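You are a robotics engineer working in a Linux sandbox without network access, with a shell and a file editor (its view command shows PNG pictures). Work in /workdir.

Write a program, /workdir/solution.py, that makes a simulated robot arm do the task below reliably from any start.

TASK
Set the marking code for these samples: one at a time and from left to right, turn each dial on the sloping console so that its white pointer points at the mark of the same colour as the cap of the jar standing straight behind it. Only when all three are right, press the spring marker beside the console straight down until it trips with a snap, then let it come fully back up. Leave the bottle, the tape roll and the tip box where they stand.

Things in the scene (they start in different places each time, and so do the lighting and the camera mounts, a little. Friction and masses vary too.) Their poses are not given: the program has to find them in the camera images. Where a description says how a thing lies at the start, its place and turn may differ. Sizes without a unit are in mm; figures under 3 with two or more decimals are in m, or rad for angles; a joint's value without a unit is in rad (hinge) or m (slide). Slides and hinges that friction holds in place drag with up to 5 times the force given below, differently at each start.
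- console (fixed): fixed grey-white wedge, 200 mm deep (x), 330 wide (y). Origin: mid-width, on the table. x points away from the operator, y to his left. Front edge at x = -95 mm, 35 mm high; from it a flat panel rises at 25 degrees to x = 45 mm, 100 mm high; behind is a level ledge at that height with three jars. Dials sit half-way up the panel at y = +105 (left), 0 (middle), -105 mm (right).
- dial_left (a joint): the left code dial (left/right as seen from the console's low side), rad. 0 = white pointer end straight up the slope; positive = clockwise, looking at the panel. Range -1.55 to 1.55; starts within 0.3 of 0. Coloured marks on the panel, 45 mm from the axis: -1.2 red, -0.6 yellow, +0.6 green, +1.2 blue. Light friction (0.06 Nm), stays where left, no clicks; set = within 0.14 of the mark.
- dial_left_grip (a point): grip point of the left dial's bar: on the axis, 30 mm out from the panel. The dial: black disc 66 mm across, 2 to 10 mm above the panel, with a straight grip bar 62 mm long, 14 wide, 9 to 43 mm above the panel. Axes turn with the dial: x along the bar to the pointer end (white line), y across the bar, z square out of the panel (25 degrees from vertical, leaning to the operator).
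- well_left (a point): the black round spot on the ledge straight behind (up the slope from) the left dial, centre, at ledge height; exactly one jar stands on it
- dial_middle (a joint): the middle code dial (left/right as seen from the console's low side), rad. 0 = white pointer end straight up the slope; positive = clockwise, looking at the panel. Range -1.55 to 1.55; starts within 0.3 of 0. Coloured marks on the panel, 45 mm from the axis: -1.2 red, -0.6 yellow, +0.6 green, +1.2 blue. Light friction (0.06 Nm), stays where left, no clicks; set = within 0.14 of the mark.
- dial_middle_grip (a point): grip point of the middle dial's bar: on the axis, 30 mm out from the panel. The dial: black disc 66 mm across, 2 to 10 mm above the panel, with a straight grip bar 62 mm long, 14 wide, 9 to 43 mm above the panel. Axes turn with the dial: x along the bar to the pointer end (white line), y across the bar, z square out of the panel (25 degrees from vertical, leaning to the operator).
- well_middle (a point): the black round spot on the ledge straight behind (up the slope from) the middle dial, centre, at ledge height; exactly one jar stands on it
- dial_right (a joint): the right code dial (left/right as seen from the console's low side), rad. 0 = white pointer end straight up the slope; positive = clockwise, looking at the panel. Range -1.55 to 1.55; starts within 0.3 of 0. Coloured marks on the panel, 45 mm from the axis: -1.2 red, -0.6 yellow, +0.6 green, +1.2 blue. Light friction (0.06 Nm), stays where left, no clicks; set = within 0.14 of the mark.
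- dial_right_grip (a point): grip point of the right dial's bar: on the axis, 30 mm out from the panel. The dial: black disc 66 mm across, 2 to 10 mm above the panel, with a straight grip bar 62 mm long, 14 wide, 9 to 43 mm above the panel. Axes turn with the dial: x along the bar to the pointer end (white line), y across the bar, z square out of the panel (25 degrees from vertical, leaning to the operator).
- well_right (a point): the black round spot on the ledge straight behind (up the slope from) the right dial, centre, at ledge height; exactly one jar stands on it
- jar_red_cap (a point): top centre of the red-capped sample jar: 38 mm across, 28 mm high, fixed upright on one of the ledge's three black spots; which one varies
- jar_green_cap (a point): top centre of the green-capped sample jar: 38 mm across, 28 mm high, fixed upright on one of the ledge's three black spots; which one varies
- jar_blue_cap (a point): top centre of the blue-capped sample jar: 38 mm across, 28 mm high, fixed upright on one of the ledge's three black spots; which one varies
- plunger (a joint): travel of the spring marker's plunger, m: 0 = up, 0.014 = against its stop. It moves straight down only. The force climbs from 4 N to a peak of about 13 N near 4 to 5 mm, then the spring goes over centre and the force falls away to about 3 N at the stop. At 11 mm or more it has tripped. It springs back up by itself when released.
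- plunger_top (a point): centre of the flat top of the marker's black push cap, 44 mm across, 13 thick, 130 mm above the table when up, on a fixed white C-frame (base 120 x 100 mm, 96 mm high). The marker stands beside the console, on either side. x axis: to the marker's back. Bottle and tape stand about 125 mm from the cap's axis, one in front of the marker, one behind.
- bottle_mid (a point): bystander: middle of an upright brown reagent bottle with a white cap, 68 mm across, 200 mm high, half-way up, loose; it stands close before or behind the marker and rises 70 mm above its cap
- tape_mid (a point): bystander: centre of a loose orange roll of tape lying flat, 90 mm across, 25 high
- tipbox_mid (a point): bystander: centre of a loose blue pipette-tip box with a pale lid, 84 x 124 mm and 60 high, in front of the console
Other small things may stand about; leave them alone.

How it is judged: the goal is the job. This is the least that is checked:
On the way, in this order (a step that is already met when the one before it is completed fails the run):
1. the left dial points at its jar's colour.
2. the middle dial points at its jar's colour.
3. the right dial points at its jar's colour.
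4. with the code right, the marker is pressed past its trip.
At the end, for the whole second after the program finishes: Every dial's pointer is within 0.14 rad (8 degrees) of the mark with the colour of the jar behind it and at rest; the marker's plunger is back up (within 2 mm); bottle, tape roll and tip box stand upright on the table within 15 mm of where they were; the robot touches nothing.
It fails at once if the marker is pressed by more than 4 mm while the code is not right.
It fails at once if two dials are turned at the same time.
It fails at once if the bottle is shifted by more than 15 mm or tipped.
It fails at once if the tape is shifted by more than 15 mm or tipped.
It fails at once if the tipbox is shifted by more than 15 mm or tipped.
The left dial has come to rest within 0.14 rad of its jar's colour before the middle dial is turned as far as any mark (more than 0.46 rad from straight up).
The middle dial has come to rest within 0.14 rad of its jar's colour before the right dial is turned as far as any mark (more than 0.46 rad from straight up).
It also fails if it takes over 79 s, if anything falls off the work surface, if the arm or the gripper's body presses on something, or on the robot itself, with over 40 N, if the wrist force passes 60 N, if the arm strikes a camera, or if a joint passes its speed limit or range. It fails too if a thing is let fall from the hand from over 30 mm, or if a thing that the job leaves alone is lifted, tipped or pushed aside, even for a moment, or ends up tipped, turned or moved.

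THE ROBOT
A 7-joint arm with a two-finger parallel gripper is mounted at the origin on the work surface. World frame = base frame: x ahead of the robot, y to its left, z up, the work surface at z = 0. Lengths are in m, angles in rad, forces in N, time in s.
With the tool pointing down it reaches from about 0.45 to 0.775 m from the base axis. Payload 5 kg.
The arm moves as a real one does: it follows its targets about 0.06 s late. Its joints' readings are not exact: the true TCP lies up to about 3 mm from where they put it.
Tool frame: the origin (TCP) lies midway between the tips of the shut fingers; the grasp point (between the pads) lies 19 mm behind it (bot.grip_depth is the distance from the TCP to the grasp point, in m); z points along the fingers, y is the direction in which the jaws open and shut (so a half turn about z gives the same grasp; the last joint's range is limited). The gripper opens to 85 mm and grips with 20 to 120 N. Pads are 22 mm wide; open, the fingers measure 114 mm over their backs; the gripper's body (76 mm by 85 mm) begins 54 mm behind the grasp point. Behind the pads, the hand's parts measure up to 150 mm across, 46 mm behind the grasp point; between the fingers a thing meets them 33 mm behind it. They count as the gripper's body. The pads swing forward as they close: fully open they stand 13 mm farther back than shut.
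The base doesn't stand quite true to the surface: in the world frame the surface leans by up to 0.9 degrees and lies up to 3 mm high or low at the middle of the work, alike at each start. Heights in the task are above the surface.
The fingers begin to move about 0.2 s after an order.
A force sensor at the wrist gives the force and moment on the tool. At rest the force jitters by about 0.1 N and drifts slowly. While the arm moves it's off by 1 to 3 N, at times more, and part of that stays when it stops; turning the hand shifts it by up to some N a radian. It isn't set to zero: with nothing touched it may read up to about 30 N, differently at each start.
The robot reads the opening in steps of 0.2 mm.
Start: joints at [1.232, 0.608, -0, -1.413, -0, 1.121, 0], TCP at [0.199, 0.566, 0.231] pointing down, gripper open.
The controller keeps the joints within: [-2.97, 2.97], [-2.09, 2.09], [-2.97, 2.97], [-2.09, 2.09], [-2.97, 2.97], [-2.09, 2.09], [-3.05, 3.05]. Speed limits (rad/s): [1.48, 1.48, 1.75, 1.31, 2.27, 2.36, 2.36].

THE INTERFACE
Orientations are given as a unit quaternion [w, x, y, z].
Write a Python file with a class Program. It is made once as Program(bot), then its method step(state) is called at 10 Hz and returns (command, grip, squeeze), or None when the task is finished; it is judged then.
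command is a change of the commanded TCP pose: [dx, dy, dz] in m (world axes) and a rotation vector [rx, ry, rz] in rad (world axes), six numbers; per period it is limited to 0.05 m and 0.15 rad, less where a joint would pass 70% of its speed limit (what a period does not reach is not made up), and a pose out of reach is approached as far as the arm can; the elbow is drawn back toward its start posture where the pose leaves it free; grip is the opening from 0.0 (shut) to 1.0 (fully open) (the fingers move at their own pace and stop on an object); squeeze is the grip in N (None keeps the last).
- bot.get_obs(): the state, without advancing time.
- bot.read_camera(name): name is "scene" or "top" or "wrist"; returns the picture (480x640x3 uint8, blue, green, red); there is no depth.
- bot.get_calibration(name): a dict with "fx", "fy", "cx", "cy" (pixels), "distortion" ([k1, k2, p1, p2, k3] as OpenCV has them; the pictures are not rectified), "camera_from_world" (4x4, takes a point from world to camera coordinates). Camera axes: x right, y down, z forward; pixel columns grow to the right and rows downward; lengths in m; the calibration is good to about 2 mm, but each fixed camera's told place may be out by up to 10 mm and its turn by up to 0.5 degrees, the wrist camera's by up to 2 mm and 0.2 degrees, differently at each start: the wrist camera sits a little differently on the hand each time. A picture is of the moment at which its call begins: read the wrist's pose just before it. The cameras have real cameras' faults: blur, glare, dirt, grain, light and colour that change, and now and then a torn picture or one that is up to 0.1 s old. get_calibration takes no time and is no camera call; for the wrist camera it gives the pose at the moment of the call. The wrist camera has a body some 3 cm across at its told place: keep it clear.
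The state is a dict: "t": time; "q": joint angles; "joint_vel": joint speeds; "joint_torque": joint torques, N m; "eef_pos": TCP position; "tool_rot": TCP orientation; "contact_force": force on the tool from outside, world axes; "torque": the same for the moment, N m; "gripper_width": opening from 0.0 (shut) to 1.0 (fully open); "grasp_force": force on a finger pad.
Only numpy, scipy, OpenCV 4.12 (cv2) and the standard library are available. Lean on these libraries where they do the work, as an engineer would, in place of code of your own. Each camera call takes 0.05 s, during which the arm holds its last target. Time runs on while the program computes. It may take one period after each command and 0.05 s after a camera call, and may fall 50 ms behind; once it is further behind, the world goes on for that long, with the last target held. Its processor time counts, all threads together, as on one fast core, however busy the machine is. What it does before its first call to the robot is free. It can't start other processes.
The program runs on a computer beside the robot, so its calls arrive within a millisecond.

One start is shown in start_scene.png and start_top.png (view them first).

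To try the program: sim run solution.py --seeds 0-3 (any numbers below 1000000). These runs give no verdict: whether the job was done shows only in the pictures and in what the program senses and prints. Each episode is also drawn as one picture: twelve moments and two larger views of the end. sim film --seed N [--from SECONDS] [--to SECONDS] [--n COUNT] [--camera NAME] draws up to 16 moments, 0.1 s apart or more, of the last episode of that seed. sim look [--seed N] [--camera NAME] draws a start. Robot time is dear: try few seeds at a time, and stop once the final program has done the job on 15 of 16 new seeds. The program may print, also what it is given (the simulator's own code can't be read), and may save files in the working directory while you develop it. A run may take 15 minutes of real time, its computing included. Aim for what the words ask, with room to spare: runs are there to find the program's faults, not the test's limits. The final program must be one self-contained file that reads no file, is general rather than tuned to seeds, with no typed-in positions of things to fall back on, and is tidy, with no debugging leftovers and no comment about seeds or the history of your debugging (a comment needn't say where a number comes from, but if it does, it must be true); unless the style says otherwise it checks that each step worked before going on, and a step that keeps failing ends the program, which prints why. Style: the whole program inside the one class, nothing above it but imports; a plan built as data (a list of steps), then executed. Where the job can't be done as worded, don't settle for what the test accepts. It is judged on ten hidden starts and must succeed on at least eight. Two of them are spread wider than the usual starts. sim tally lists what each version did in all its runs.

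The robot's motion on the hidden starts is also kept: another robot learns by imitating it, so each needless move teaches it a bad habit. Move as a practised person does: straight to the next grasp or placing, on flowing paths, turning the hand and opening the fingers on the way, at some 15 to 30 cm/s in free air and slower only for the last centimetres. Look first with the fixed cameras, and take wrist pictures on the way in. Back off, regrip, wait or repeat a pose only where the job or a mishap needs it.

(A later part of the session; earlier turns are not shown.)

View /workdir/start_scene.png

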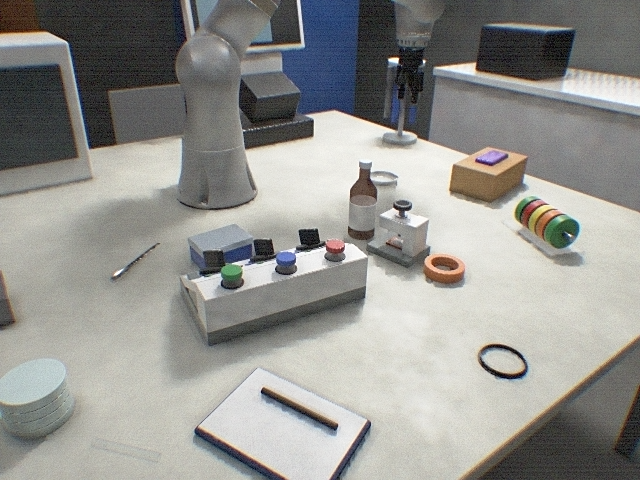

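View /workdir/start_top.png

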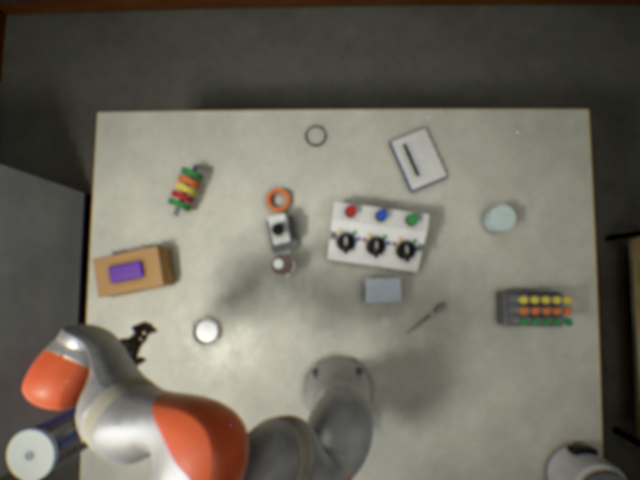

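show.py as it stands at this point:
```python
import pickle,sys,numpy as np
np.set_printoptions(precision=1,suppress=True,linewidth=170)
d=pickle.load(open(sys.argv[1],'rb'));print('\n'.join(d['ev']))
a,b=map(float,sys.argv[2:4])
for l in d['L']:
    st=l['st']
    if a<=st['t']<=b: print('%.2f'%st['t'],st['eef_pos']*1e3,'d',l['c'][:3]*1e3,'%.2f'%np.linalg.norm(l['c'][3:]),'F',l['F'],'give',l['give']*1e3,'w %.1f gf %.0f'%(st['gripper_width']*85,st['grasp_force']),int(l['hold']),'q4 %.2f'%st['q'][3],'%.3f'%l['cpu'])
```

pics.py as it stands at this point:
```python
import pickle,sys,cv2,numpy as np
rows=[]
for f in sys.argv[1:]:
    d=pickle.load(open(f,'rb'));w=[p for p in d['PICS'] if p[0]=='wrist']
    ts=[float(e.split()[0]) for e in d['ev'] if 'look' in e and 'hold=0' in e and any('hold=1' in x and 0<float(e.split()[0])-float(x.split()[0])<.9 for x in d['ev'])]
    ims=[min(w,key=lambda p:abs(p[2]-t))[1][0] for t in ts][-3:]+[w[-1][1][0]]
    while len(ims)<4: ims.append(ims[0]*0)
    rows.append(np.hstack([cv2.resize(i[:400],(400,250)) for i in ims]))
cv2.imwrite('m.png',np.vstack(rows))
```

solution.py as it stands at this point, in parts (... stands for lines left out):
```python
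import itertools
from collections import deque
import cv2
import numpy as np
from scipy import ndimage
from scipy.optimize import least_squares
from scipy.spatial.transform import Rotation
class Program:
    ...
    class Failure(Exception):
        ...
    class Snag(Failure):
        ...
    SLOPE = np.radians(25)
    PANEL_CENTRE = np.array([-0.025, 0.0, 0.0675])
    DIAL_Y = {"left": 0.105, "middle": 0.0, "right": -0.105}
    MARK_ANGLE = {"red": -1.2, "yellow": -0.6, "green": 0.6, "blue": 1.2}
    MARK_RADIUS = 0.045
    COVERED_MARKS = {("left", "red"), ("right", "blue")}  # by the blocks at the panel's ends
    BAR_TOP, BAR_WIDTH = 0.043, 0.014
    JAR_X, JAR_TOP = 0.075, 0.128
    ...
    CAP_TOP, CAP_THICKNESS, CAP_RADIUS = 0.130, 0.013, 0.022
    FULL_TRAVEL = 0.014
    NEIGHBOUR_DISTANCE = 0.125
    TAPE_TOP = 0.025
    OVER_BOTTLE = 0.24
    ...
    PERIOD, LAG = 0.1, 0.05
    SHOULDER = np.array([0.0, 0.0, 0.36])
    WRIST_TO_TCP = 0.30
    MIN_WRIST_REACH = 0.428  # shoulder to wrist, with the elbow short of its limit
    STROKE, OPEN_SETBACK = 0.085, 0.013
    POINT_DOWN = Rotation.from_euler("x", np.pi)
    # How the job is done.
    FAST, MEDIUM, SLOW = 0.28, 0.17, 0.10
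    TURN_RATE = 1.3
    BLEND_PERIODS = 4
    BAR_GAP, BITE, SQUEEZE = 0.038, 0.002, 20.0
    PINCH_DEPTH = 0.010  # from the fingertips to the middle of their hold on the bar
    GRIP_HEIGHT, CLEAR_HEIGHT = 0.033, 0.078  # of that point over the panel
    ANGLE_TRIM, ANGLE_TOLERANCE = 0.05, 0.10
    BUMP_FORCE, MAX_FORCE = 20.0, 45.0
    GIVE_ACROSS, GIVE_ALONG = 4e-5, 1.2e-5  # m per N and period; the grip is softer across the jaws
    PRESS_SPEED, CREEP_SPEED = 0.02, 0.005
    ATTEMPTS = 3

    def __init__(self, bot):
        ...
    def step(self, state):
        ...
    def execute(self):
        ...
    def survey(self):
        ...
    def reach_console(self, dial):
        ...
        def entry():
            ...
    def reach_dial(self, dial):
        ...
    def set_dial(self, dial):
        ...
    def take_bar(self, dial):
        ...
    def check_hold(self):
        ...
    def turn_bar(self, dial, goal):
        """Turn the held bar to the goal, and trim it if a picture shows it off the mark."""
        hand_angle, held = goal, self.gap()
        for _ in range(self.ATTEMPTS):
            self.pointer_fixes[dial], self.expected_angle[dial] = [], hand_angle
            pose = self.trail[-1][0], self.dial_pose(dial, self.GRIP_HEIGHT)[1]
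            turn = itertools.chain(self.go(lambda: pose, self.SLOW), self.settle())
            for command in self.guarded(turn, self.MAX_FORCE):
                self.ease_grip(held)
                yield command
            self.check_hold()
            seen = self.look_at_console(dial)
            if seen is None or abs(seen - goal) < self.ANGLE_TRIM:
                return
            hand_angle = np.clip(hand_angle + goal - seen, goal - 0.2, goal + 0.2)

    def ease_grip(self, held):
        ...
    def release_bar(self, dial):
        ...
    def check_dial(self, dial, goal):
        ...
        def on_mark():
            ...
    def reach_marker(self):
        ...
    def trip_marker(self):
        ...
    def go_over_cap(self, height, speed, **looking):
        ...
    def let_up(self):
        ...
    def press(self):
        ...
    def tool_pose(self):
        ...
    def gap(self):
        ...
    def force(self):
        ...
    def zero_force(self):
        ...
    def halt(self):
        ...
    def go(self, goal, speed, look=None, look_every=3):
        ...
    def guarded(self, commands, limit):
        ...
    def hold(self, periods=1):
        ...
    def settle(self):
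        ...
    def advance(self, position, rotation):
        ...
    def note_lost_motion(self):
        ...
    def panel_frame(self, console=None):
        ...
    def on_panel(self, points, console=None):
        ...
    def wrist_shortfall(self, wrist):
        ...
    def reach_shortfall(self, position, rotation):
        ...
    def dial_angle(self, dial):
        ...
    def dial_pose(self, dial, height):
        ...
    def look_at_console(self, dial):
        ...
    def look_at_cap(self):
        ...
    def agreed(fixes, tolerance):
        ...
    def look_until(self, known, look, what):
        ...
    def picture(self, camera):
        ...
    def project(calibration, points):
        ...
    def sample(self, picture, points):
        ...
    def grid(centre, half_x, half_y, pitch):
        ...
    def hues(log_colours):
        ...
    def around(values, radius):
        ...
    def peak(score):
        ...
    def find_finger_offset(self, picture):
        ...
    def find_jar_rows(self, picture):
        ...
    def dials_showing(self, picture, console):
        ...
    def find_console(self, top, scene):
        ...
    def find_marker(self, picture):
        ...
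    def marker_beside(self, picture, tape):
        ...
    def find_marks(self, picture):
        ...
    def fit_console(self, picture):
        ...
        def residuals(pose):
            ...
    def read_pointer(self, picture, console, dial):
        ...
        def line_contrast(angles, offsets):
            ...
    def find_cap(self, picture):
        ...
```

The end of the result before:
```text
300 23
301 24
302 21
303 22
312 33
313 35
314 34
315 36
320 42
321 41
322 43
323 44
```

```bash
cd /workdir; cat solution.py hooks.txt > dev.py; sim run dev.py --seeds 302,303,312,323 | sed 's/(forces.*limit)//'
```

```text
seed 302: ran (21.5 s)
  peaks : {'wrist_N': 24.19, 'joint_speed': 0.64}
  printed:
    The left dial points at blue (+0.02 rad).
    The middle dial points at green (-0.03 rad).
    The right dial points at red (+0.01 rad).
    The marker snapped at 12 N and met its stop 12.4 mm after it was first felt.
    Done: the code is set, and the marker has tripped and come back up.
    data/run_1799217243608.pkl {'left': 'blue', 'middle': 'green', 'right': 'red'} [ 0.454 -0.105  0.001 -0.056]
    shift -1.3 maxgf 62 holdF 26 final angles [0.04, -0.039, 0.018] minq4 -2.048
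seed 303: ran (22.5 s)
  peaks : {'wrist_N': 20.66, 'joint_speed': 0.55}
  printed:
    The left dial points at red (+0.01 rad).
    The middle dial points at green (+0.03 rad).
    The right dial points at blue (+0.01 rad).
    The marker snapped at 13 N and met its stop 12.8 mm after it was first felt.
    Done: the code is set, and the marker has tripped and come back up.
    data/run_1799217245215.pkl {'left': 'red', 'middle': 'green', 'right': 'blue'} [ 0.524 -0.316  0.004 -0.744]
    shift -0.3 maxgf 24 holdF 16 final angles [0.008, 0.035, 0.038] minq4 -2.048
seed 312: ran (21.2 s)
  peaks : {'wrist_N': 20.17, 'joint_speed': 0.63}
  printed:
    The left dial points at blue (-0.02 rad).
    The middle dial points at green (+0.04 rad).
    The right dial points at red (-0.04 rad).
    The marker snapped at 14 N and met its stop 12.4 mm after it was first felt.
    Done: the code is set, and the marker has tripped and come back up.
    data/run_1799217246665.pkl {'left': 'blue', 'middle': 'green', 'right': 'red'} [ 0.492  0.061  0.002 -0.168]
    shift -0.1 maxgf 90 holdF 21 final angles [-0.019, 0.05, -0.055] minq4 -2.047
seed 323: ran (22.4 s)
  peaks : {'wrist_N': 14.21, 'joint_speed': 0.63}
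  printed:
    The left dial points at green (-0.02 rad).
    The middle dial points at red (+0.01 rad).
    The right dial points at blue (-0.01 rad).
    The marker snapped at 12 N and met its stop 13.8 mm after it was first felt.
    Done: the code is set, and the marker has tripped and come back up.
    data/run_1799217246904.pkl {'left': 'green', 'middle': 'red', 'right': 'blue'} [ 0.431 -0.277  0.001  0.079]
    shift -0.7 maxgf 35 holdF 16 final angles [-0.021, 0.009, -0.004] minq4 -2.051
seed 302 drawn, picture: /workdir/pics/film_95_302.png
seed 303 drawn, picture: /workdir/pics/film_95_303.png
seed 312 drawn, picture: /workdir/pics/film_95_312.png
seed 323 drawn, picture: /workdir/pics/film_95_323.png
4 run
```

```bash
cd /workdir; python3 show.py data/run_1799217246665.pkl 10.5 15.5 | cut -c1-135; sim film --seed 302 --from 2 --to 8 --n 12 --camera scene; python3 pics.py data/run_179921724*
```

View /workdir/pics/film_95_312.png

View /workdir/pics/film_95_302.png

View /workdir/m.png

```text
1.75 look left hold=0 ang=0.033 fix=[ 493.8   57.7    1.  -171.4]
2.10 look left hold=0 ang=0.012 fix=[ 493.6   59.2    1.4 -164.6]
2.45 look left hold=0 ang=0.023 fix=[ 493.4   59.3    0.8 -164.1]
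5.20 look left hold=1 ang=1.173 fix=[ 493.    58.1    1.2 -162.7]
5.85 look left hold=0 ang=1.181 fix=[ 492.8   58.     1.4 -162.4]
6.90 look middle hold=0 ang=-0.116 fix=[ 492.9   58.9    1.5 -162.7]
9.15 look middle hold=1 ang=0.548 fix=[ 492.5   59.     1.4 -166.8]
9.70 look middle hold=1 ang=0.629 fix=[ 492.5   59.     1.5 -164.8]
10.35 look middle hold=0 ang=0.65 fix=[ 492.4   58.8    1.2 -168.8]
11.10 look right hold=0 ang=0.14 fix=[ 492.5   59.4    1.2 -166.2]
13.85 look right hold=1 ang=-1.139 fix=[ 492.2   60.8    1.8 -167.8]
14.40 look right hold=1 ang=-1.235 fix=[ 492.4   60.7    1.6 -169. ]
15.05 look right hold=0 ang=-1.255 fix=[ 491.8   60.8    1.6 -162.2]
16.00 cap [ 504.1 -191.9  131.6] prior [ 504.4 -191.3  131.6]
16.25 cap [ 503.5 -192.2  131.6] prior [ 504.3 -191.6  131.6]
10.50 [443.6  64.1 114.9] d [-2.6 -6.5  6.8] 0.05 F [ 0.7  0.1 -0.3] give [-0.   0.1  0. ] w 38.0 gf 0 0 q4 -2.03 0.000
10.60 [440.3  59.3 123.3] d [ -1.4 -10.4   3.4] 0.08 F [-0.5  1.2  0. ] give [-0.   0.1  0. ] w 38.0 gf 0 0 q4 -2.04 0.001
10.70 [438.4  50.7 128.3] d [ -0.5 -14.5  -0. ] 0.10 F [ 0.7  0.4 -0.4] give [-0.   0.1  0. ] w 38.0 gf 0 0 q4 -2.05 0.001
10.80 [437.5  38.1 129.8] d [ -2.  -14.8  -0. ] 0.10 F [1.9 0.  0.9] give [-0.  0.  0.] w 38.0 gf 0 0 q4 -2.05 0.000
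10.90 [436.1  23.2 129.7] d [ -3.5 -15.   -0. ] 0.10 F [0.9 0.  0.3] give [-0.  0.  0.] w 38.0 gf 0 0 q4 -2.05 0.000
11.00 [433.3   8.2 129.7] d [ -4.8 -14.9  -0. ] 0.10 F [ 0.9 -0.3 -0.7] give [-0.  0.  0.] w 38.0 gf 0 0 q4 -2.05 0.000
11.10 [429.1  -6.7 129.7] d [ -3.2 -11.3  -2.1] 0.07 F [0. 0. 0.] give [-0.  0.  0.] w 38.0 gf 0 0 q4 -2.05 0.044
11.25 [425.2 -19.6 128.6] d [-1.2 -7.7 -4.1] 0.04 F [-1.5  0.9  0.1] give [-0.  0.  0.] w 38.0 gf 0 0 q4 -2.05 0.002
11.35 [423.  -29.  125.5] d [ 1.1 -4.1 -6.1] 0.01 F [-0.7 -0.   1.3] give [-0.  0.  0.] w 38.0 gf 0 0 q4 -2.04 0.000
11.45 [423.1 -34.8 120.3] d [ 3.7 -0.6 -8.2] 0.03 F [-0.3  0.1  1.3] give [-0.  0.  0.] w 38.0 gf 0 0 q4 -2.04 0.001
11.55 [425.6 -37.  113. ] d [ 3.7 -0.6 -8.2] 0.03 F [-1.2  0.2  0.5] give [-0.  0.  0.] w 38.0 gf 0 0 q4 -2.03 0.000
11.65 [429.3 -37.5 104.9] d [ 2.8 -0.5 -6.1] 0.02 F [-0.2 -0.3  0.8] give [-0.  0.  0.] w 38.0 gf 0 0 q4 -2.02 0.000
11.75 [432.5 -38.   97.7] d [ 1.9 -0.3 -4.1] 0.02 F [-1.3 -0.5  0. ] give [-0.  0.  0.] w 38.0 gf 0 0 q4 -2.01 0.000
11.85 [434.8 -38.4  92.8] d [ 0.9 -0.2 -2. ] 0.01 F [-0.5 -0.1 -0.5] give [-0.  0.  0.] w 38.0 gf 0 0 q4 -2.01 0.000
11.95 [436.1 -38.6  89.7] d [ 0. -0. -0.] 0.00 F [-0.4 -0.3 -0.4] give [-0.  0.  0.] w 38.0 gf 0 0 q4 -2.00 0.000
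12.05 [436.6 -38.7  88.8] d [0. 0. 0.] 0.00 F [0. 0. 0.] give [-0.  0.  0.] w 38.0 gf 0 1 q4 -2.00 0.000
12.15 [436.6 -38.7  88.8] d [0. 0. 0.] 0.00 F [-0.1 -0.   0.1] give [-0.  0.  0.] w 24.8 gf 0 1 q4 -2.00 0.000
12.25 [436.8 -38.3  88.9] d [0.  0.2 0. ] 0.00 F [0.3 6.9 3.8] give [0.  0.2 0. ] w 15.0 gf 23 1 q4 -2.00 0.000
12.35 [436.8 -38.2  88.9] d [0.  0.1 0. ] 0.03 F [0.2 5.6 2.8] give [0.1 0.3 0. ] w 15.0 gf 22 1 q4 -2.00 0.000
12.45 [436.8 -38.2  88.9] d [0. 0. 0.] 0.06 F [-0.1  3.6  2. ] give [0.1 0.3 0. ] w 15.0 gf 19 1 q4 -2.00 0.000
12.55 [436.8 -38.2  89. ] d [-0.  0.  0.] 0.10 F [-1.   1.7  4.4] give [0.1 0.3 0.1] w 14.7 gf 19 1 q4 -2.00 0.001
12.65 [436.8 -38.3  89. ] d [0. 0. 0.] 0.13 F [ 1.6  1.9 -0.2] give [0.1 0.3 0.1] w 14.2 gf 19 1 q4 -2.00 0.000
12.75 [436.9 -38.2  88.9] d [ 0.  0. -0.] 0.13 F [ 3.5  2.1 -4.7] give [0.1 0.4 0. ] w 13.6 gf 20 1 q4 -2.00 0.000
12.85 [436.8 -38.2  88.9] d [-0.  0.  0.] 0.13 F [0.3 2.7 3.3] give [0.1 0.4 0. ] w 13.6 gf 30 1 q4 -2.00 0.000
12.95 [436.8 -38.3  89. ] d [-0.   0.   0.1] 0.13 F [-2.6  1.3 11.2] give [0.  0.4 0.1] w 13.6 gf 50 1 q4 -2.00 0.001
13.05 [436.8 -38.4  89.2] d [-0.   0.   0.1] 0.13 F [-2.7  0.3 15.3] give [-0.   0.5  0.3] w 13.6 gf 71 1 q4 -2.00 0.000
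13.15 [436.7 -38.5  89.4] d [-0.1  0.   0.2] 0.13 F [-3.5 -0.6 20.4] give [-0.1  0.5  0.5] w 13.6 gf 90 1 q4 -2.00 0.000
13.25 [436.5 -38.2  89.5] d [-0.1  0.1  0.2] 0.13 F [-4.4  0.6 16.8] give [-0.2  0.5  0.7] w 15.9 gf 50 1 q4 -2.00 0.000
13.35 [436.4 -38.2  89.6] d [-0.2  0.1  0.2] 0.13 F [-5.9  0.  16.6] give [-0.4  0.6  0.8] w 16.7 gf 47 1 q4 -2.00 0.000
13.45 [436.3 -38.2  89.8] d [-0.   0.   0.1] 0.10 F [-2.   0.2  8. ] give [-0.4  0.6  0.9] w 17.3 gf 45 1 q4 -2.00 0.000
13.55 [436.3 -38.2  89.9] d [-0.   0.   0.1] 0.06 F [-2.5 -1.3 10.2] give [-0.5  0.6  1. ] w 17.9 gf 41 1 q4 -2.00 0.000
13.65 [436.3 -38.2  89.9] d [-0.  -0.   0.1] 0.03 F [-1.9 -1.5  8.9] give [-0.5  0.6  1. ] w 18.4 gf 37 1 q4 -2.00 0.000
13.75 [436.3 -38.2  90. ] d [ 0. -0.  0.] 0.00 F [-0.3 -2.3  4.3] give [-0.5  0.6  1.1] w 18.8 gf 32 1 q4 -2.00 0.000
13.85 [436.3 -38.2  90. ] d [-0. -0.  0.] 0.01 F [-1.  -1.6  4.1] give [-0.5  0.6  1.1] w 18.8 gf 33 1 q4 -2.00 0.040
14.00 [436.3 -38.3  90.1] d [-0. -0.  0.] 0.01 F [-1.1 -2.2  4.8] give [-0.5  0.6  1.1] w 18.8 gf 33 1 q4 -2.00 0.000
14.10 [436.3 -38.3  90.1] d [ 0. -0.  0.] 0.01 F [-0.3 -1.9  3.6] give [-0.5  0.6  1.1] w 18.8 gf 33 1 q4 -2.00 0.000
14.20 [436.4 -38.3  90.1] d [-0. -0.  0.] 0.01 F [-0.7 -1.6  4.2] give [-0.5  0.6  1.1] w 18.8 gf 34 1 q4 -2.00 0.000
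14.30 [436.3 -38.3  90.1] d [ 0. -0.  0.] 0.00 F [-0.3 -1.4  3.4] give [-0.5  0.6  1.1] w 19.0 gf 32 1 q4 -2.00 0.000
14.40 [436.4 -38.3  90.1] d [ 0. -0.  0.] 0.00 F [ 0.2 -1.6  3.1] give [-0.5  0.6  1.1] w 19.0 gf 32 1 q4 -2.00 0.061
14.55 [436.4 -38.3  90.1] d [ 0. -0.  0.] 0.00 F [ 0.  -1.5  3.6] give [-0.5  0.5  1.2] w 19.0 gf 32 1 q4 -2.00 0.000
14.65 [436.4 -38.3  90.1] d [ 0. -0.  0.] 0.00 F [ 0.2 -1.9  2.9] give [-0.5  0.5  1.2] w 19.0 gf 32 1 q4 -2.00 0.000
14.75 [436.1 -38.1  90. ] d [-1.4  0.1  3.1] 0.00 F [-0.7  0.2 -0. ] give [-0.3  0.4  0.8] w 32.1 gf 0 0 q4 -2.00 0.001
14.85 [435.3 -38.1  91.6] d [-3.1  0.5  6.6] 0.00 F [-0.  -0.1  0.2] give [-0.2  0.3  0.6] w 38.0 gf 0 0 q4 -2.01 0.000
14.95 [433.  -37.7  96.5] d [-4.7  0.8 10. ] 0.00 F [-0.5  0.4  0.1] give [-0.2  0.2  0.4] w 38.0 gf 0 0 q4 -2.01 0.001
15.05 [429.1 -37.  105. ] d [-2.9 -2.3 15.6] 0.02 F [-1.1  0.6 -0. ] give [-0.1  0.1  0.3] w 38.0 gf 0 0 q4 -2.02 0.060
15.20 [425.2 -37.9 118. ] d [ 0.4 -5.7 17.8] 0.03 F [-0.7  0.2 -1.8] give [-0.1  0.1  0.2] w 38.0 gf 0 0 q4 -2.03 0.002
15.30 [424.2 -42.  134.7] d [ 3.7 -9.1 19.9] 0.05 F [-0.9  0.7  0.7] give [-0.1  0.1  0.1] w 38.0 gf 0 0 q4 -2.02 0.000
15.40 [426.4 -49.5 153.7] d [  7.  -12.5  22. ] 0.06 F [ 0.2  1.  -0.4] give [-0.   0.   0.1] w 38.0 gf 0 0 q4 -2.00 0.000
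15.50 [431.9 -60.5 174.7] d [  6.9 -12.5  22. ] 0.06 F [ 2.4  0.  -0. ] give [-0.   0.   0.1] w 38.0 gf 0 0 q4 -1.97 0.000
picture: /workdir/pics/part_1_302.png
```

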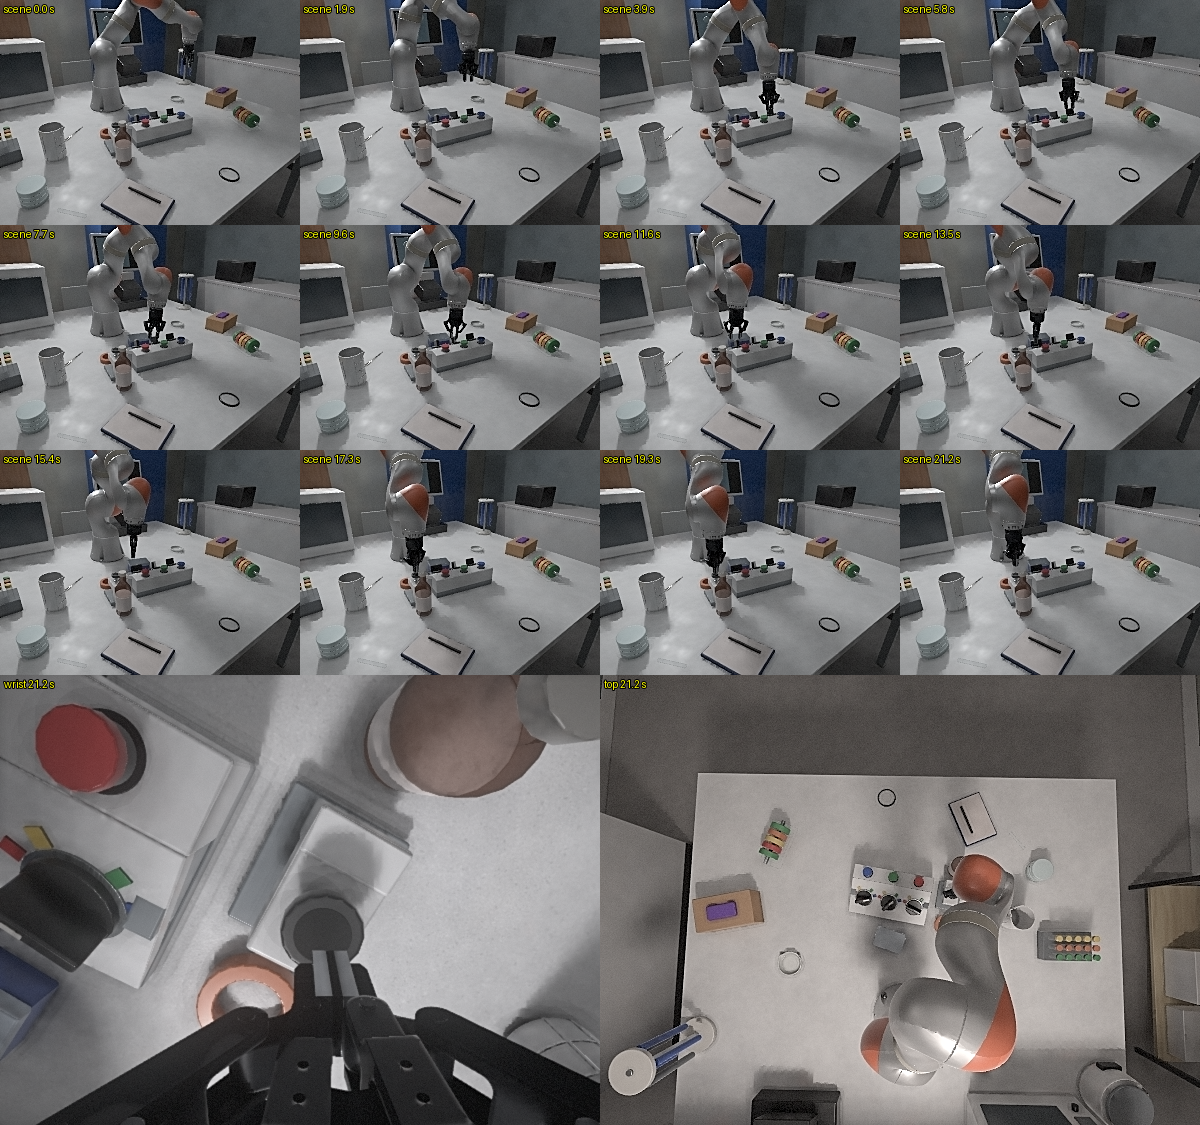

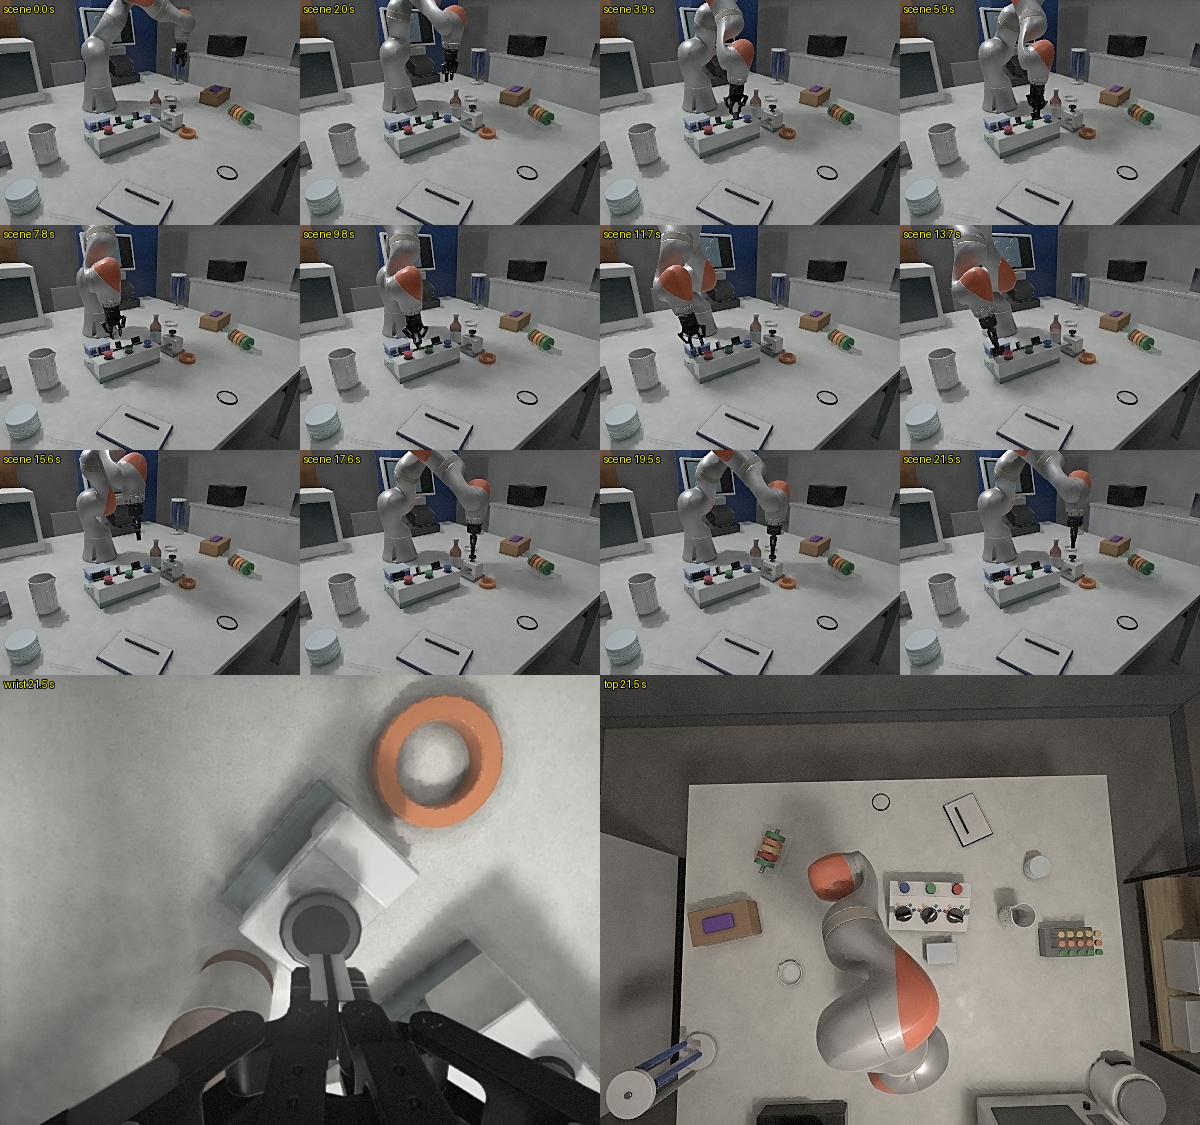

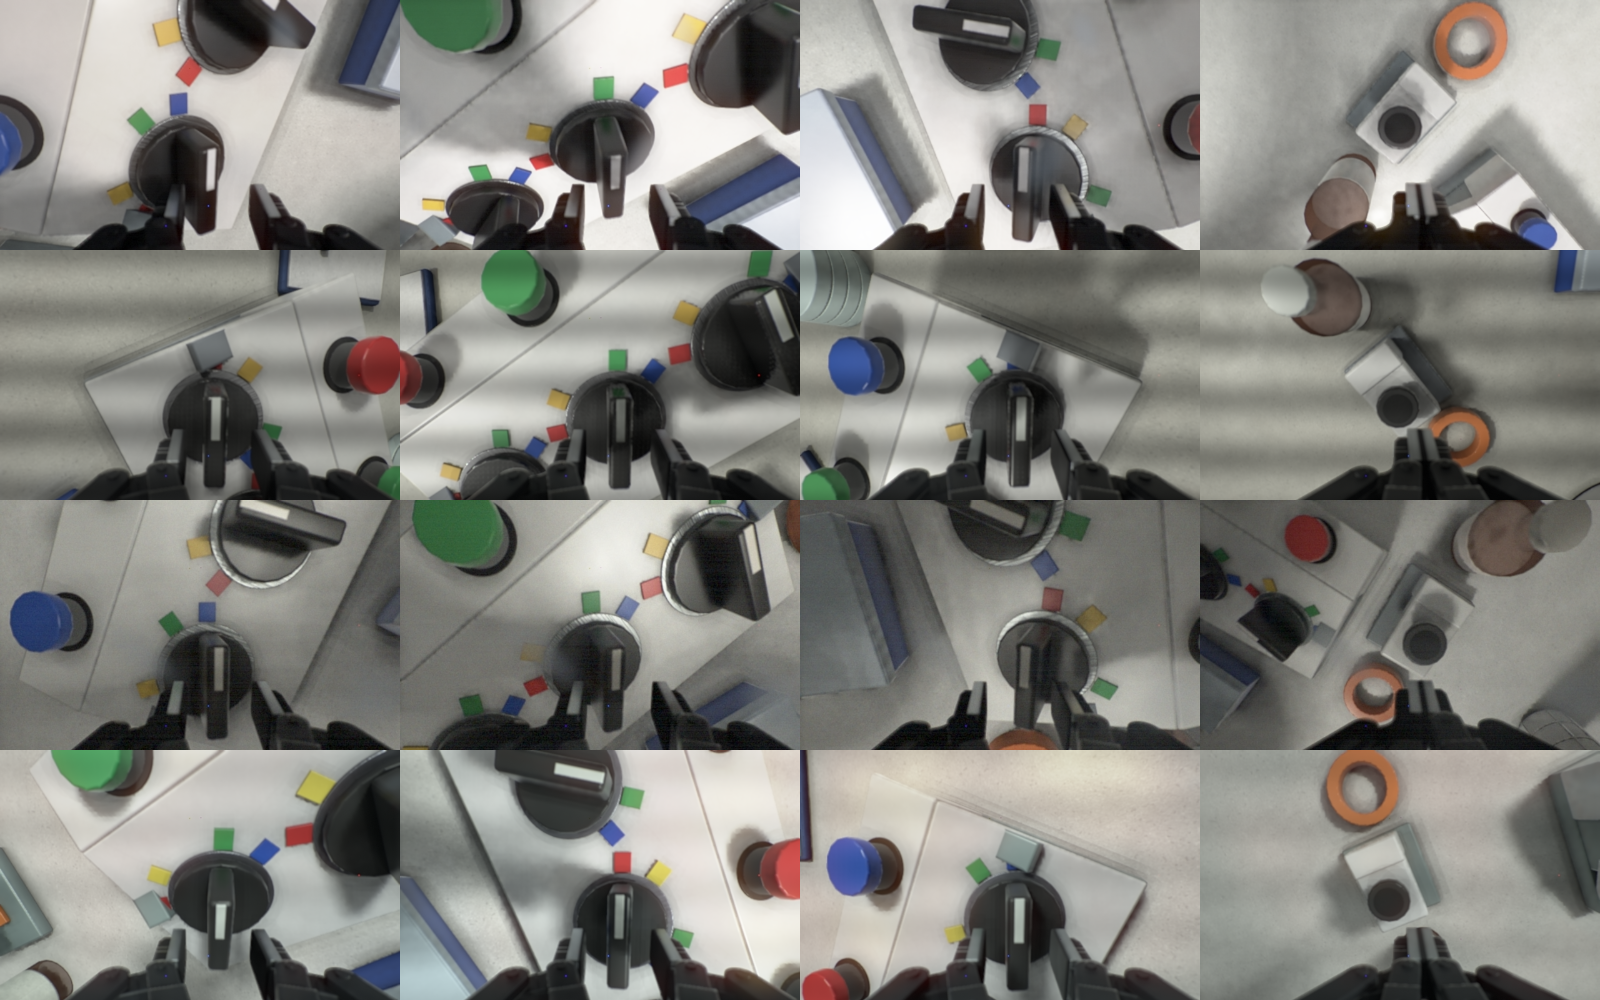

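```bash
cd /workdir; python3 - <<'E'
s=open('solution.py').read()
s=s.replace("                self.ease_grip(held)\n","                held = min(held, self.gap())\n                self.ease_grip(held)\n").replace("ANGLE_TOLERANCE = 0.05, 0.10","ANGLE_TOLERANCE = 0.065, 0.10")
open('solution.py','w').write(s)
E
sim run solution.py --seeds 400-407 | grep -v drawn | sed 's/(forces.*limit)//'
```

```bash
cd /workdir; sim run solution.py --seeds 408-415 | grep -v drawn | sed 's/(forces.*limit)//'; sim run solution.py --seeds 204 | sed 's/(forces.*limit)//'
python3 - <<'E'
import glob,cv2,numpy as np
T=[];S=[]
for s in range(400,416):
    im=cv2.imread(glob.glob('/workdir/pics/film_*_%d.png'%s)[0])
    T.append(cv2.resize(im[790:970,780:1060],None,fx=1.7,fy=1.7,interpolation=cv2.INTER_CUBIC))
    S.append(np.hstack([im[70:200,40:280],im[520:650,940:1180]]))
g=lambda L:np.vstack([np.hstack(L[i:i+4]) for i in range(0,16,4)])
cv2.imwrite('/workdir/m.png',g(T));cv2.imwrite('/workdir/m2.png',g(S))
E
```

View /workdir/m.png

View /workdir/m2.png

```text
seed 400: ran (21.9 s)
  peaks : {'wrist_N': 17.56, 'joint_speed': 0.69}
  printed:
    The left dial points at blue (-0.01 rad).
    The middle dial points at red (-0.02 rad).
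    The right dial points at green (-0.01 rad).
    The marker snapped at 13 N and met its stop 12.4 mm after it was first felt.
    Done: the code is set, and the marker has tripped and come back up.
seed 401: ran (20.0 s)
  peaks : {'wrist_N': 13.88, 'joint_speed': 0.57}
  printed:
    The left dial points at red (-0.04 rad).
    The middle dial points at green (-0.02 rad).
    The right dial points at blue (+0.00 rad).
    The marker snapped at 12 N and met its stop 13.4 mm after it was first felt.
    Done: the code is set, and the marker has tripped and come back up.
seed 402: ran (21.99 s, 0.09 s of it while the program computed)
  peaks : {'wrist_N': 13.73, 'joint_speed': 0.55}
  printed:
    The left dial points at red (+0.01 rad).
    The middle dial points at green (-0.01 rad).
    The right dial points at blue (-0.00 rad).
    The marker snapped at 12 N and met its stop 13.8 mm after it was first felt.
    Done: the code is set, and the marker has tripped and come back up.
seed 403: ran (22.76 s, 0.06 s of it while the program computed)
  peaks : {'wrist_N': 19.73, 'joint_speed': 0.6}
  printed:
    The left dial points at red (-0.04 rad).
    The middle dial points at blue (+0.01 rad).
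    The right dial points at green (-0.02 rad).
    The marker snapped at 12 N and met its stop 13.3 mm after it was first felt.
    Done: the code is set, and the marker has tripped and come back up.
seed 404: ran (20.2 s)
  peaks : {'wrist_N': 14.77, 'joint_speed': 0.7}
  printed:
    The left dial points at red (+0.01 rad).
    The middle dial points at green (+0.00 rad).
    The right dial points at blue (-0.00 rad).
    The marker snapped at 14 N and met its stop 13.4 mm after it was first felt.
    Done: the code is set, and the marker has tripped and come back up.
seed 405: ran (21.8 s)
  peaks : {'wrist_N': 18.69, 'joint_speed': 0.6}
  printed:
    The left dial points at green (+0.00 rad).
    The middle dial points at red (-0.03 rad).
    The right dial points at blue (-0.03 rad).
    The marker snapped at 14 N and met its stop 13.6 mm after it was first felt.
    Done: the code is set, and the marker has tripped and come back up.
seed 406: ran (20.2 s)
  peaks : {'wrist_N': 14.42, 'joint_speed': 0.57}
  printed:
    The left dial points at blue (-0.01 rad).
    The middle dial points at green (+0.00 rad).
    The right dial points at red (-0.00 rad).
    The marker snapped at 13 N and met its stop 12.9 mm after it was first felt.
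    Done: the code is set, and the marker has tripped and come back up.
seed 407: ran (20.3 s)
  peaks : {'wrist_N': 16.28, 'joint_speed': 0.51}
  printed:
    The left dial points at red (-0.02 rad).
    The middle dial points at blue (+0.00 rad).
    The right dial points at green (+0.01 rad).
    The marker snapped at 12 N and met its stop 12.4 mm after it was first felt.
    Done: the code is set, and the marker has tripped and come back up.
8 run
```

```text
seed 408: ran (20.3 s)
  peaks : {'wrist_N': 13.57, 'joint_speed': 0.69}
  printed:
    The left dial points at red (+0.00 rad).
    The middle dial points at green (-0.01 rad).
    The right dial points at blue (+0.00 rad).
    The marker snapped at 13 N and met its stop 13.8 mm after it was first felt.
    Done: the code is set, and the marker has tripped and come back up.
seed 409: ran (19.6 s)
  peaks : {'wrist_N': 14.83, 'joint_speed': 0.58}
  printed:
    The left dial points at green (-0.01 rad).
    The middle dial points at red (+0.01 rad).
    The right dial points at blue (-0.01 rad).
    The marker snapped at 13 N and met its stop 12.9 mm after it was first felt.
    Done: the code is set, and the marker has tripped and come back up.
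seed 410: ran (19.7 s)
  peaks : {'wrist_N': 13.75, 'joint_speed': 0.61}
  printed:
    The left dial points at blue (-0.02 rad).
    The middle dial points at green (-0.00 rad).
    The right dial points at red (-0.01 rad).
    The marker snapped at 13 N and met its stop 12.9 mm after it was first felt.
    Done: the code is set, and the marker has tripped and come back up.
seed 411: ran (22.0 s)
  peaks : {'wrist_N': 17.37, 'joint_speed': 0.56}
  printed:
    The left dial points at red (+0.04 rad).
    The middle dial points at blue (-0.00 rad).
    The right dial points at green (+0.03 rad).
    The marker snapped at 13 N and met its stop 13.8 mm after it was first felt.
    Done: the code is set, and the marker has tripped and come back up.
seed 412: ran (20.45 s, 0.05 s of it while the program computed)
  peaks : {'wrist_N': 14.9, 'joint_speed': 0.53}
  printed:
    The left dial points at blue (+0.02 rad).
    The middle dial points at red (-0.01 rad).
    The right dial points at green (+0.00 rad).
    The marker snapped at 13 N and met its stop 12.1 mm after it was first felt.
    Done: the code is set, and the marker has tripped and come back up.
seed 413: ran (19.8 s)
  peaks : {'wrist_N': 13.58, 'joint_speed': 0.58}
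  printed:
    The left dial points at red (-0.02 rad).
    The middle dial points at green (-0.02 rad).
    The right dial points at blue (-0.01 rad).
    The marker snapped at 13 N and met its stop 13.4 mm after it was first felt.
    Done: the code is set, and the marker has tripped and come back up.
seed 414: ran (20.2 s)
  peaks : {'wrist_N': 13.59, 'joint_speed': 0.52}
  printed:
    The left dial points at green (+0.03 rad).
    The middle dial points at red (+0.01 rad).
    The right dial points at blue (-0.02 rad).
    The marker snapped at 12 N and met its stop 12.9 mm after it was first felt.
    Done: the code is set, and the marker has tripped and come back up.
seed 415: ran (20.3 s)
  peaks : {'wrist_N': 13.89, 'joint_speed': 0.67}
  printed:
    The left dial points at green (-0.00 rad).
    The middle dial points at red (+0.01 rad).
    The right dial points at blue (+0.01 rad).
    The marker snapped at 13 N and met its stop 13.9 mm after it was first felt.
    Done: the code is set, and the marker has tripped and come back up.
8 run
seed 204: ran (20.1 s)
  peaks : {'wrist_N': 15.88, 'joint_speed': 0.52}
  printed:
    The left dial points at green (-0.01 rad).
    The middle dial points at blue (-0.01 rad).
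    The right dial points at red (-0.00 rad).
    The marker snapped at 12 N and met its stop 13.0 mm after it was first felt.
    Done: the code is set, and the marker has tripped and come back up.
seed 204 drawn, picture: /workdir/pics/film_112_204.png
1 run
```

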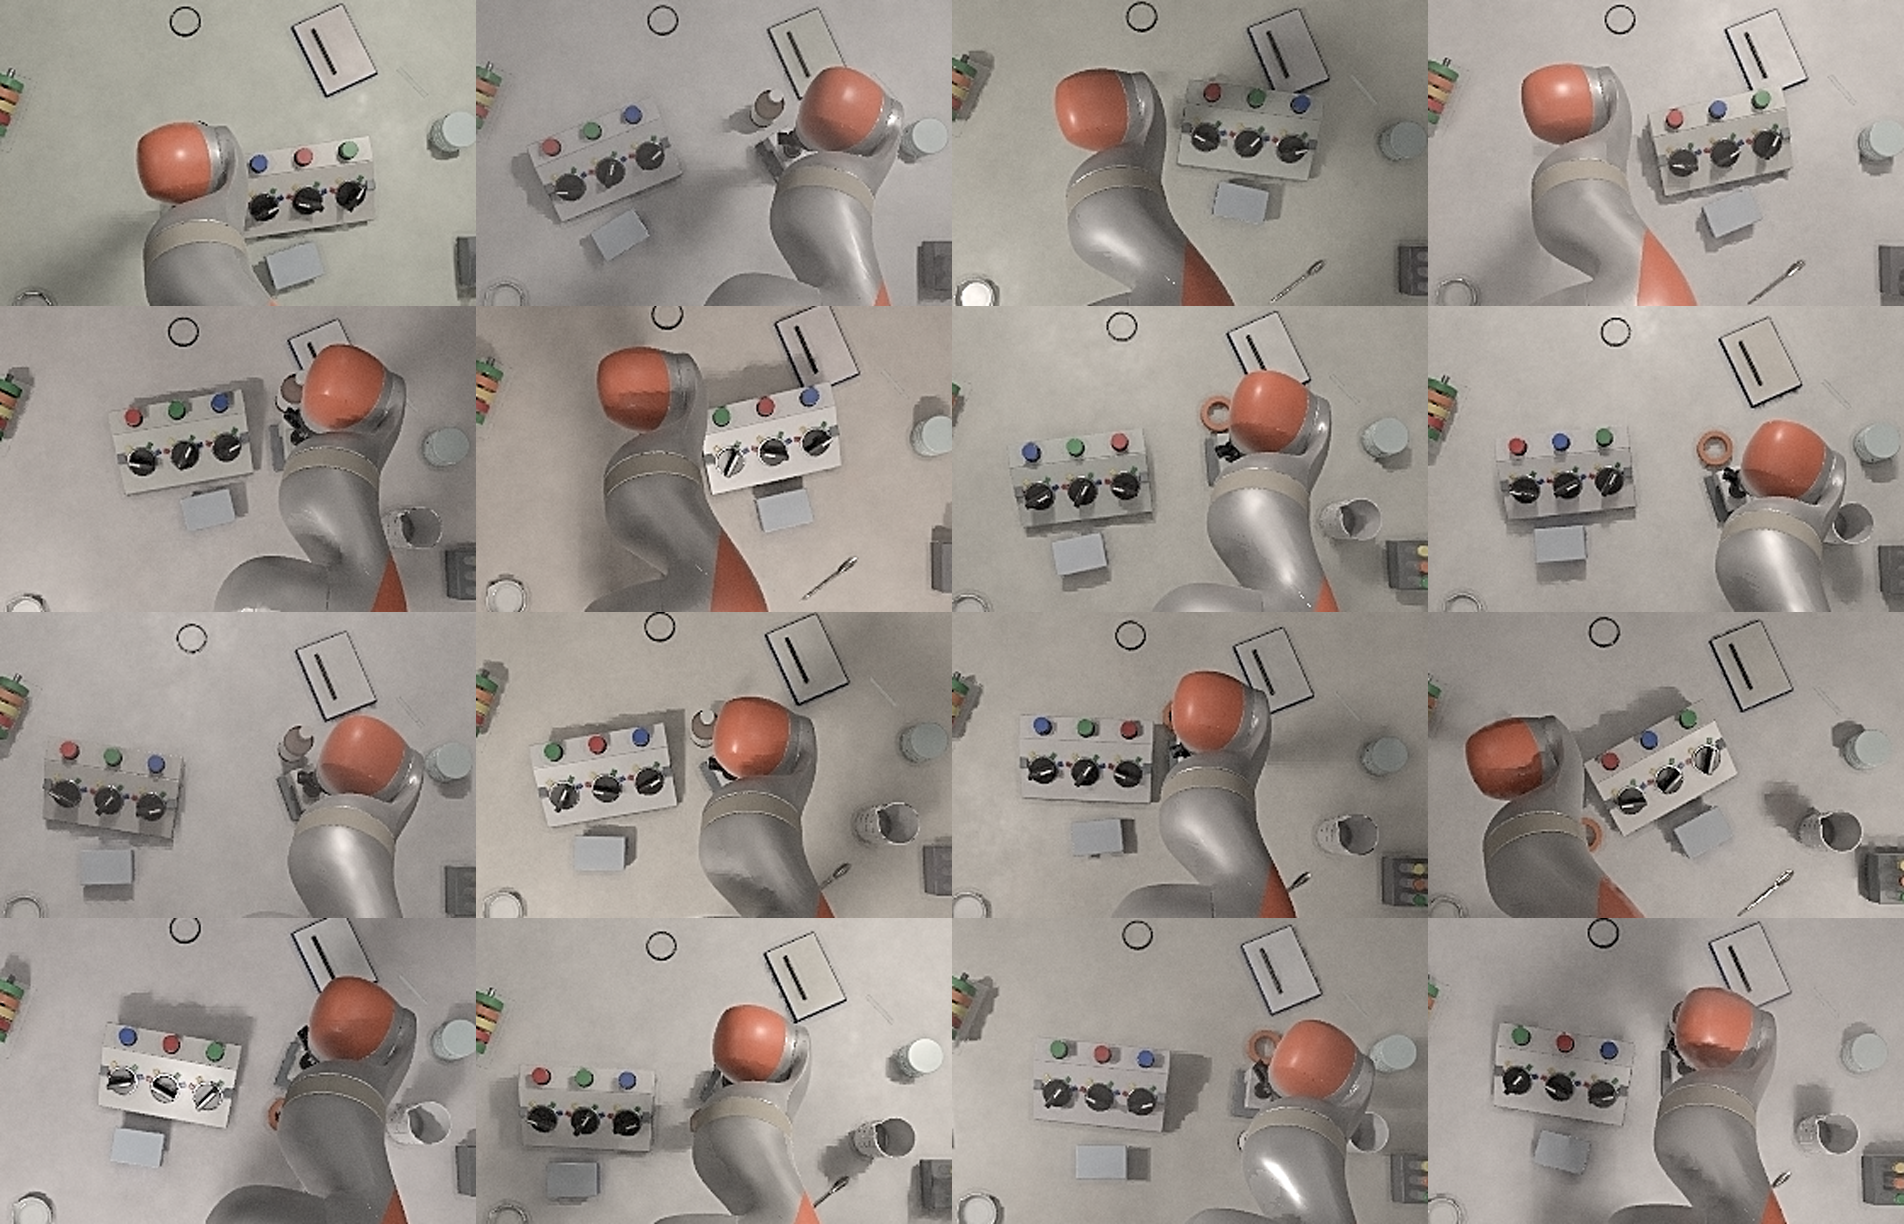

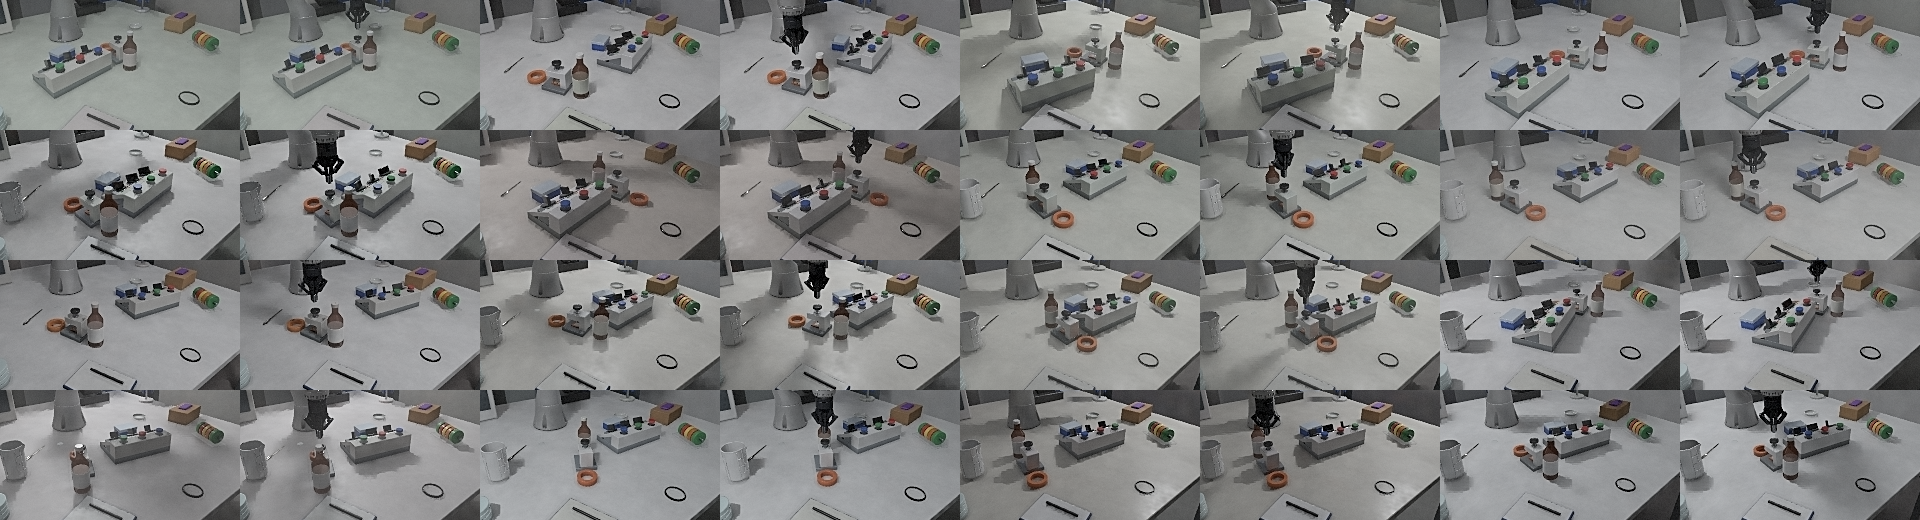

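```bash
cd /workdir; grep -nE "dbg|seed|open\(|pickle" solution.py; grep -nE "^[a-zA-Z]" solution.py; wc -l solution.py; sim tally | tail -30
```

```text
1:import itertools
2:from collections import deque
4:import cv2
5:import numpy as np
6:from scipy import ndimage
7:from scipy.optimize import least_squares
8:from scipy.spatial.transform import Rotation
11:class Program:
734 solution.py
versions 1-3: 24 runs
version 4, dev.py: 1 runs, on seeds 0; peak wrist force 61 N, highest fall 0 mm, largest shift of a thing to be left alone 0 mm
version 5, dev.py: 1 runs, on seeds 0; peak wrist force 26 N, highest fall 0 mm, largest shift of a thing to be left alone 0 mm
version 6, dev.py: 4 runs, on seeds 13-16; peak wrist force 18 N, highest fall 0 mm, largest shift of a thing to be left alone 0 mm
version 7, dev.py: 1 runs, on seeds 13; peak wrist force 14 N, highest fall 0 mm, largest shift of a thing to be left alone 0 mm
version 8, fault.py: 1 runs, on seeds 2; peak wrist force 14 N, highest fall 0 mm, largest shift of a thing to be left alone 0 mm
version 9, solution.py: 8 runs, on seeds 100-107; peak wrist force 22 N, highest fall 0 mm, largest shift of a thing to be left alone 0 mm
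version 10, dev.py: 1 runs, on seeds 106; peak wrist force 16 N, highest fall 0 mm, largest shift of a thing to be left alone 0 mm
version 11, solution.py: 16 runs, on seeds 200-215; peak wrist force 23 N, highest fall 0 mm, largest shift of a thing to be left alone 0 mm
version 12, dev.py: 1 runs, on seeds 204; peak wrist force 7 N, highest fall 0 mm, largest shift of a thing to be left alone 0 mm
version 13, grab.py: 33 runs, on seeds 204,300-331; peak wrist force 0 N, highest fall 0 mm, largest shift of a thing to be left alone 0 mm
version 14, dev.py: 4 runs, on seeds 302-303,312,323; peak wrist force 24 N, highest fall 0 mm, largest shift of a thing to be left alone 0 mm
version 15, solution.py as it stands: 17 runs, on seeds 204,400-415; peak wrist force 20 N, highest fall 0 mm, largest shift of a thing to be left alone 0 mm
```

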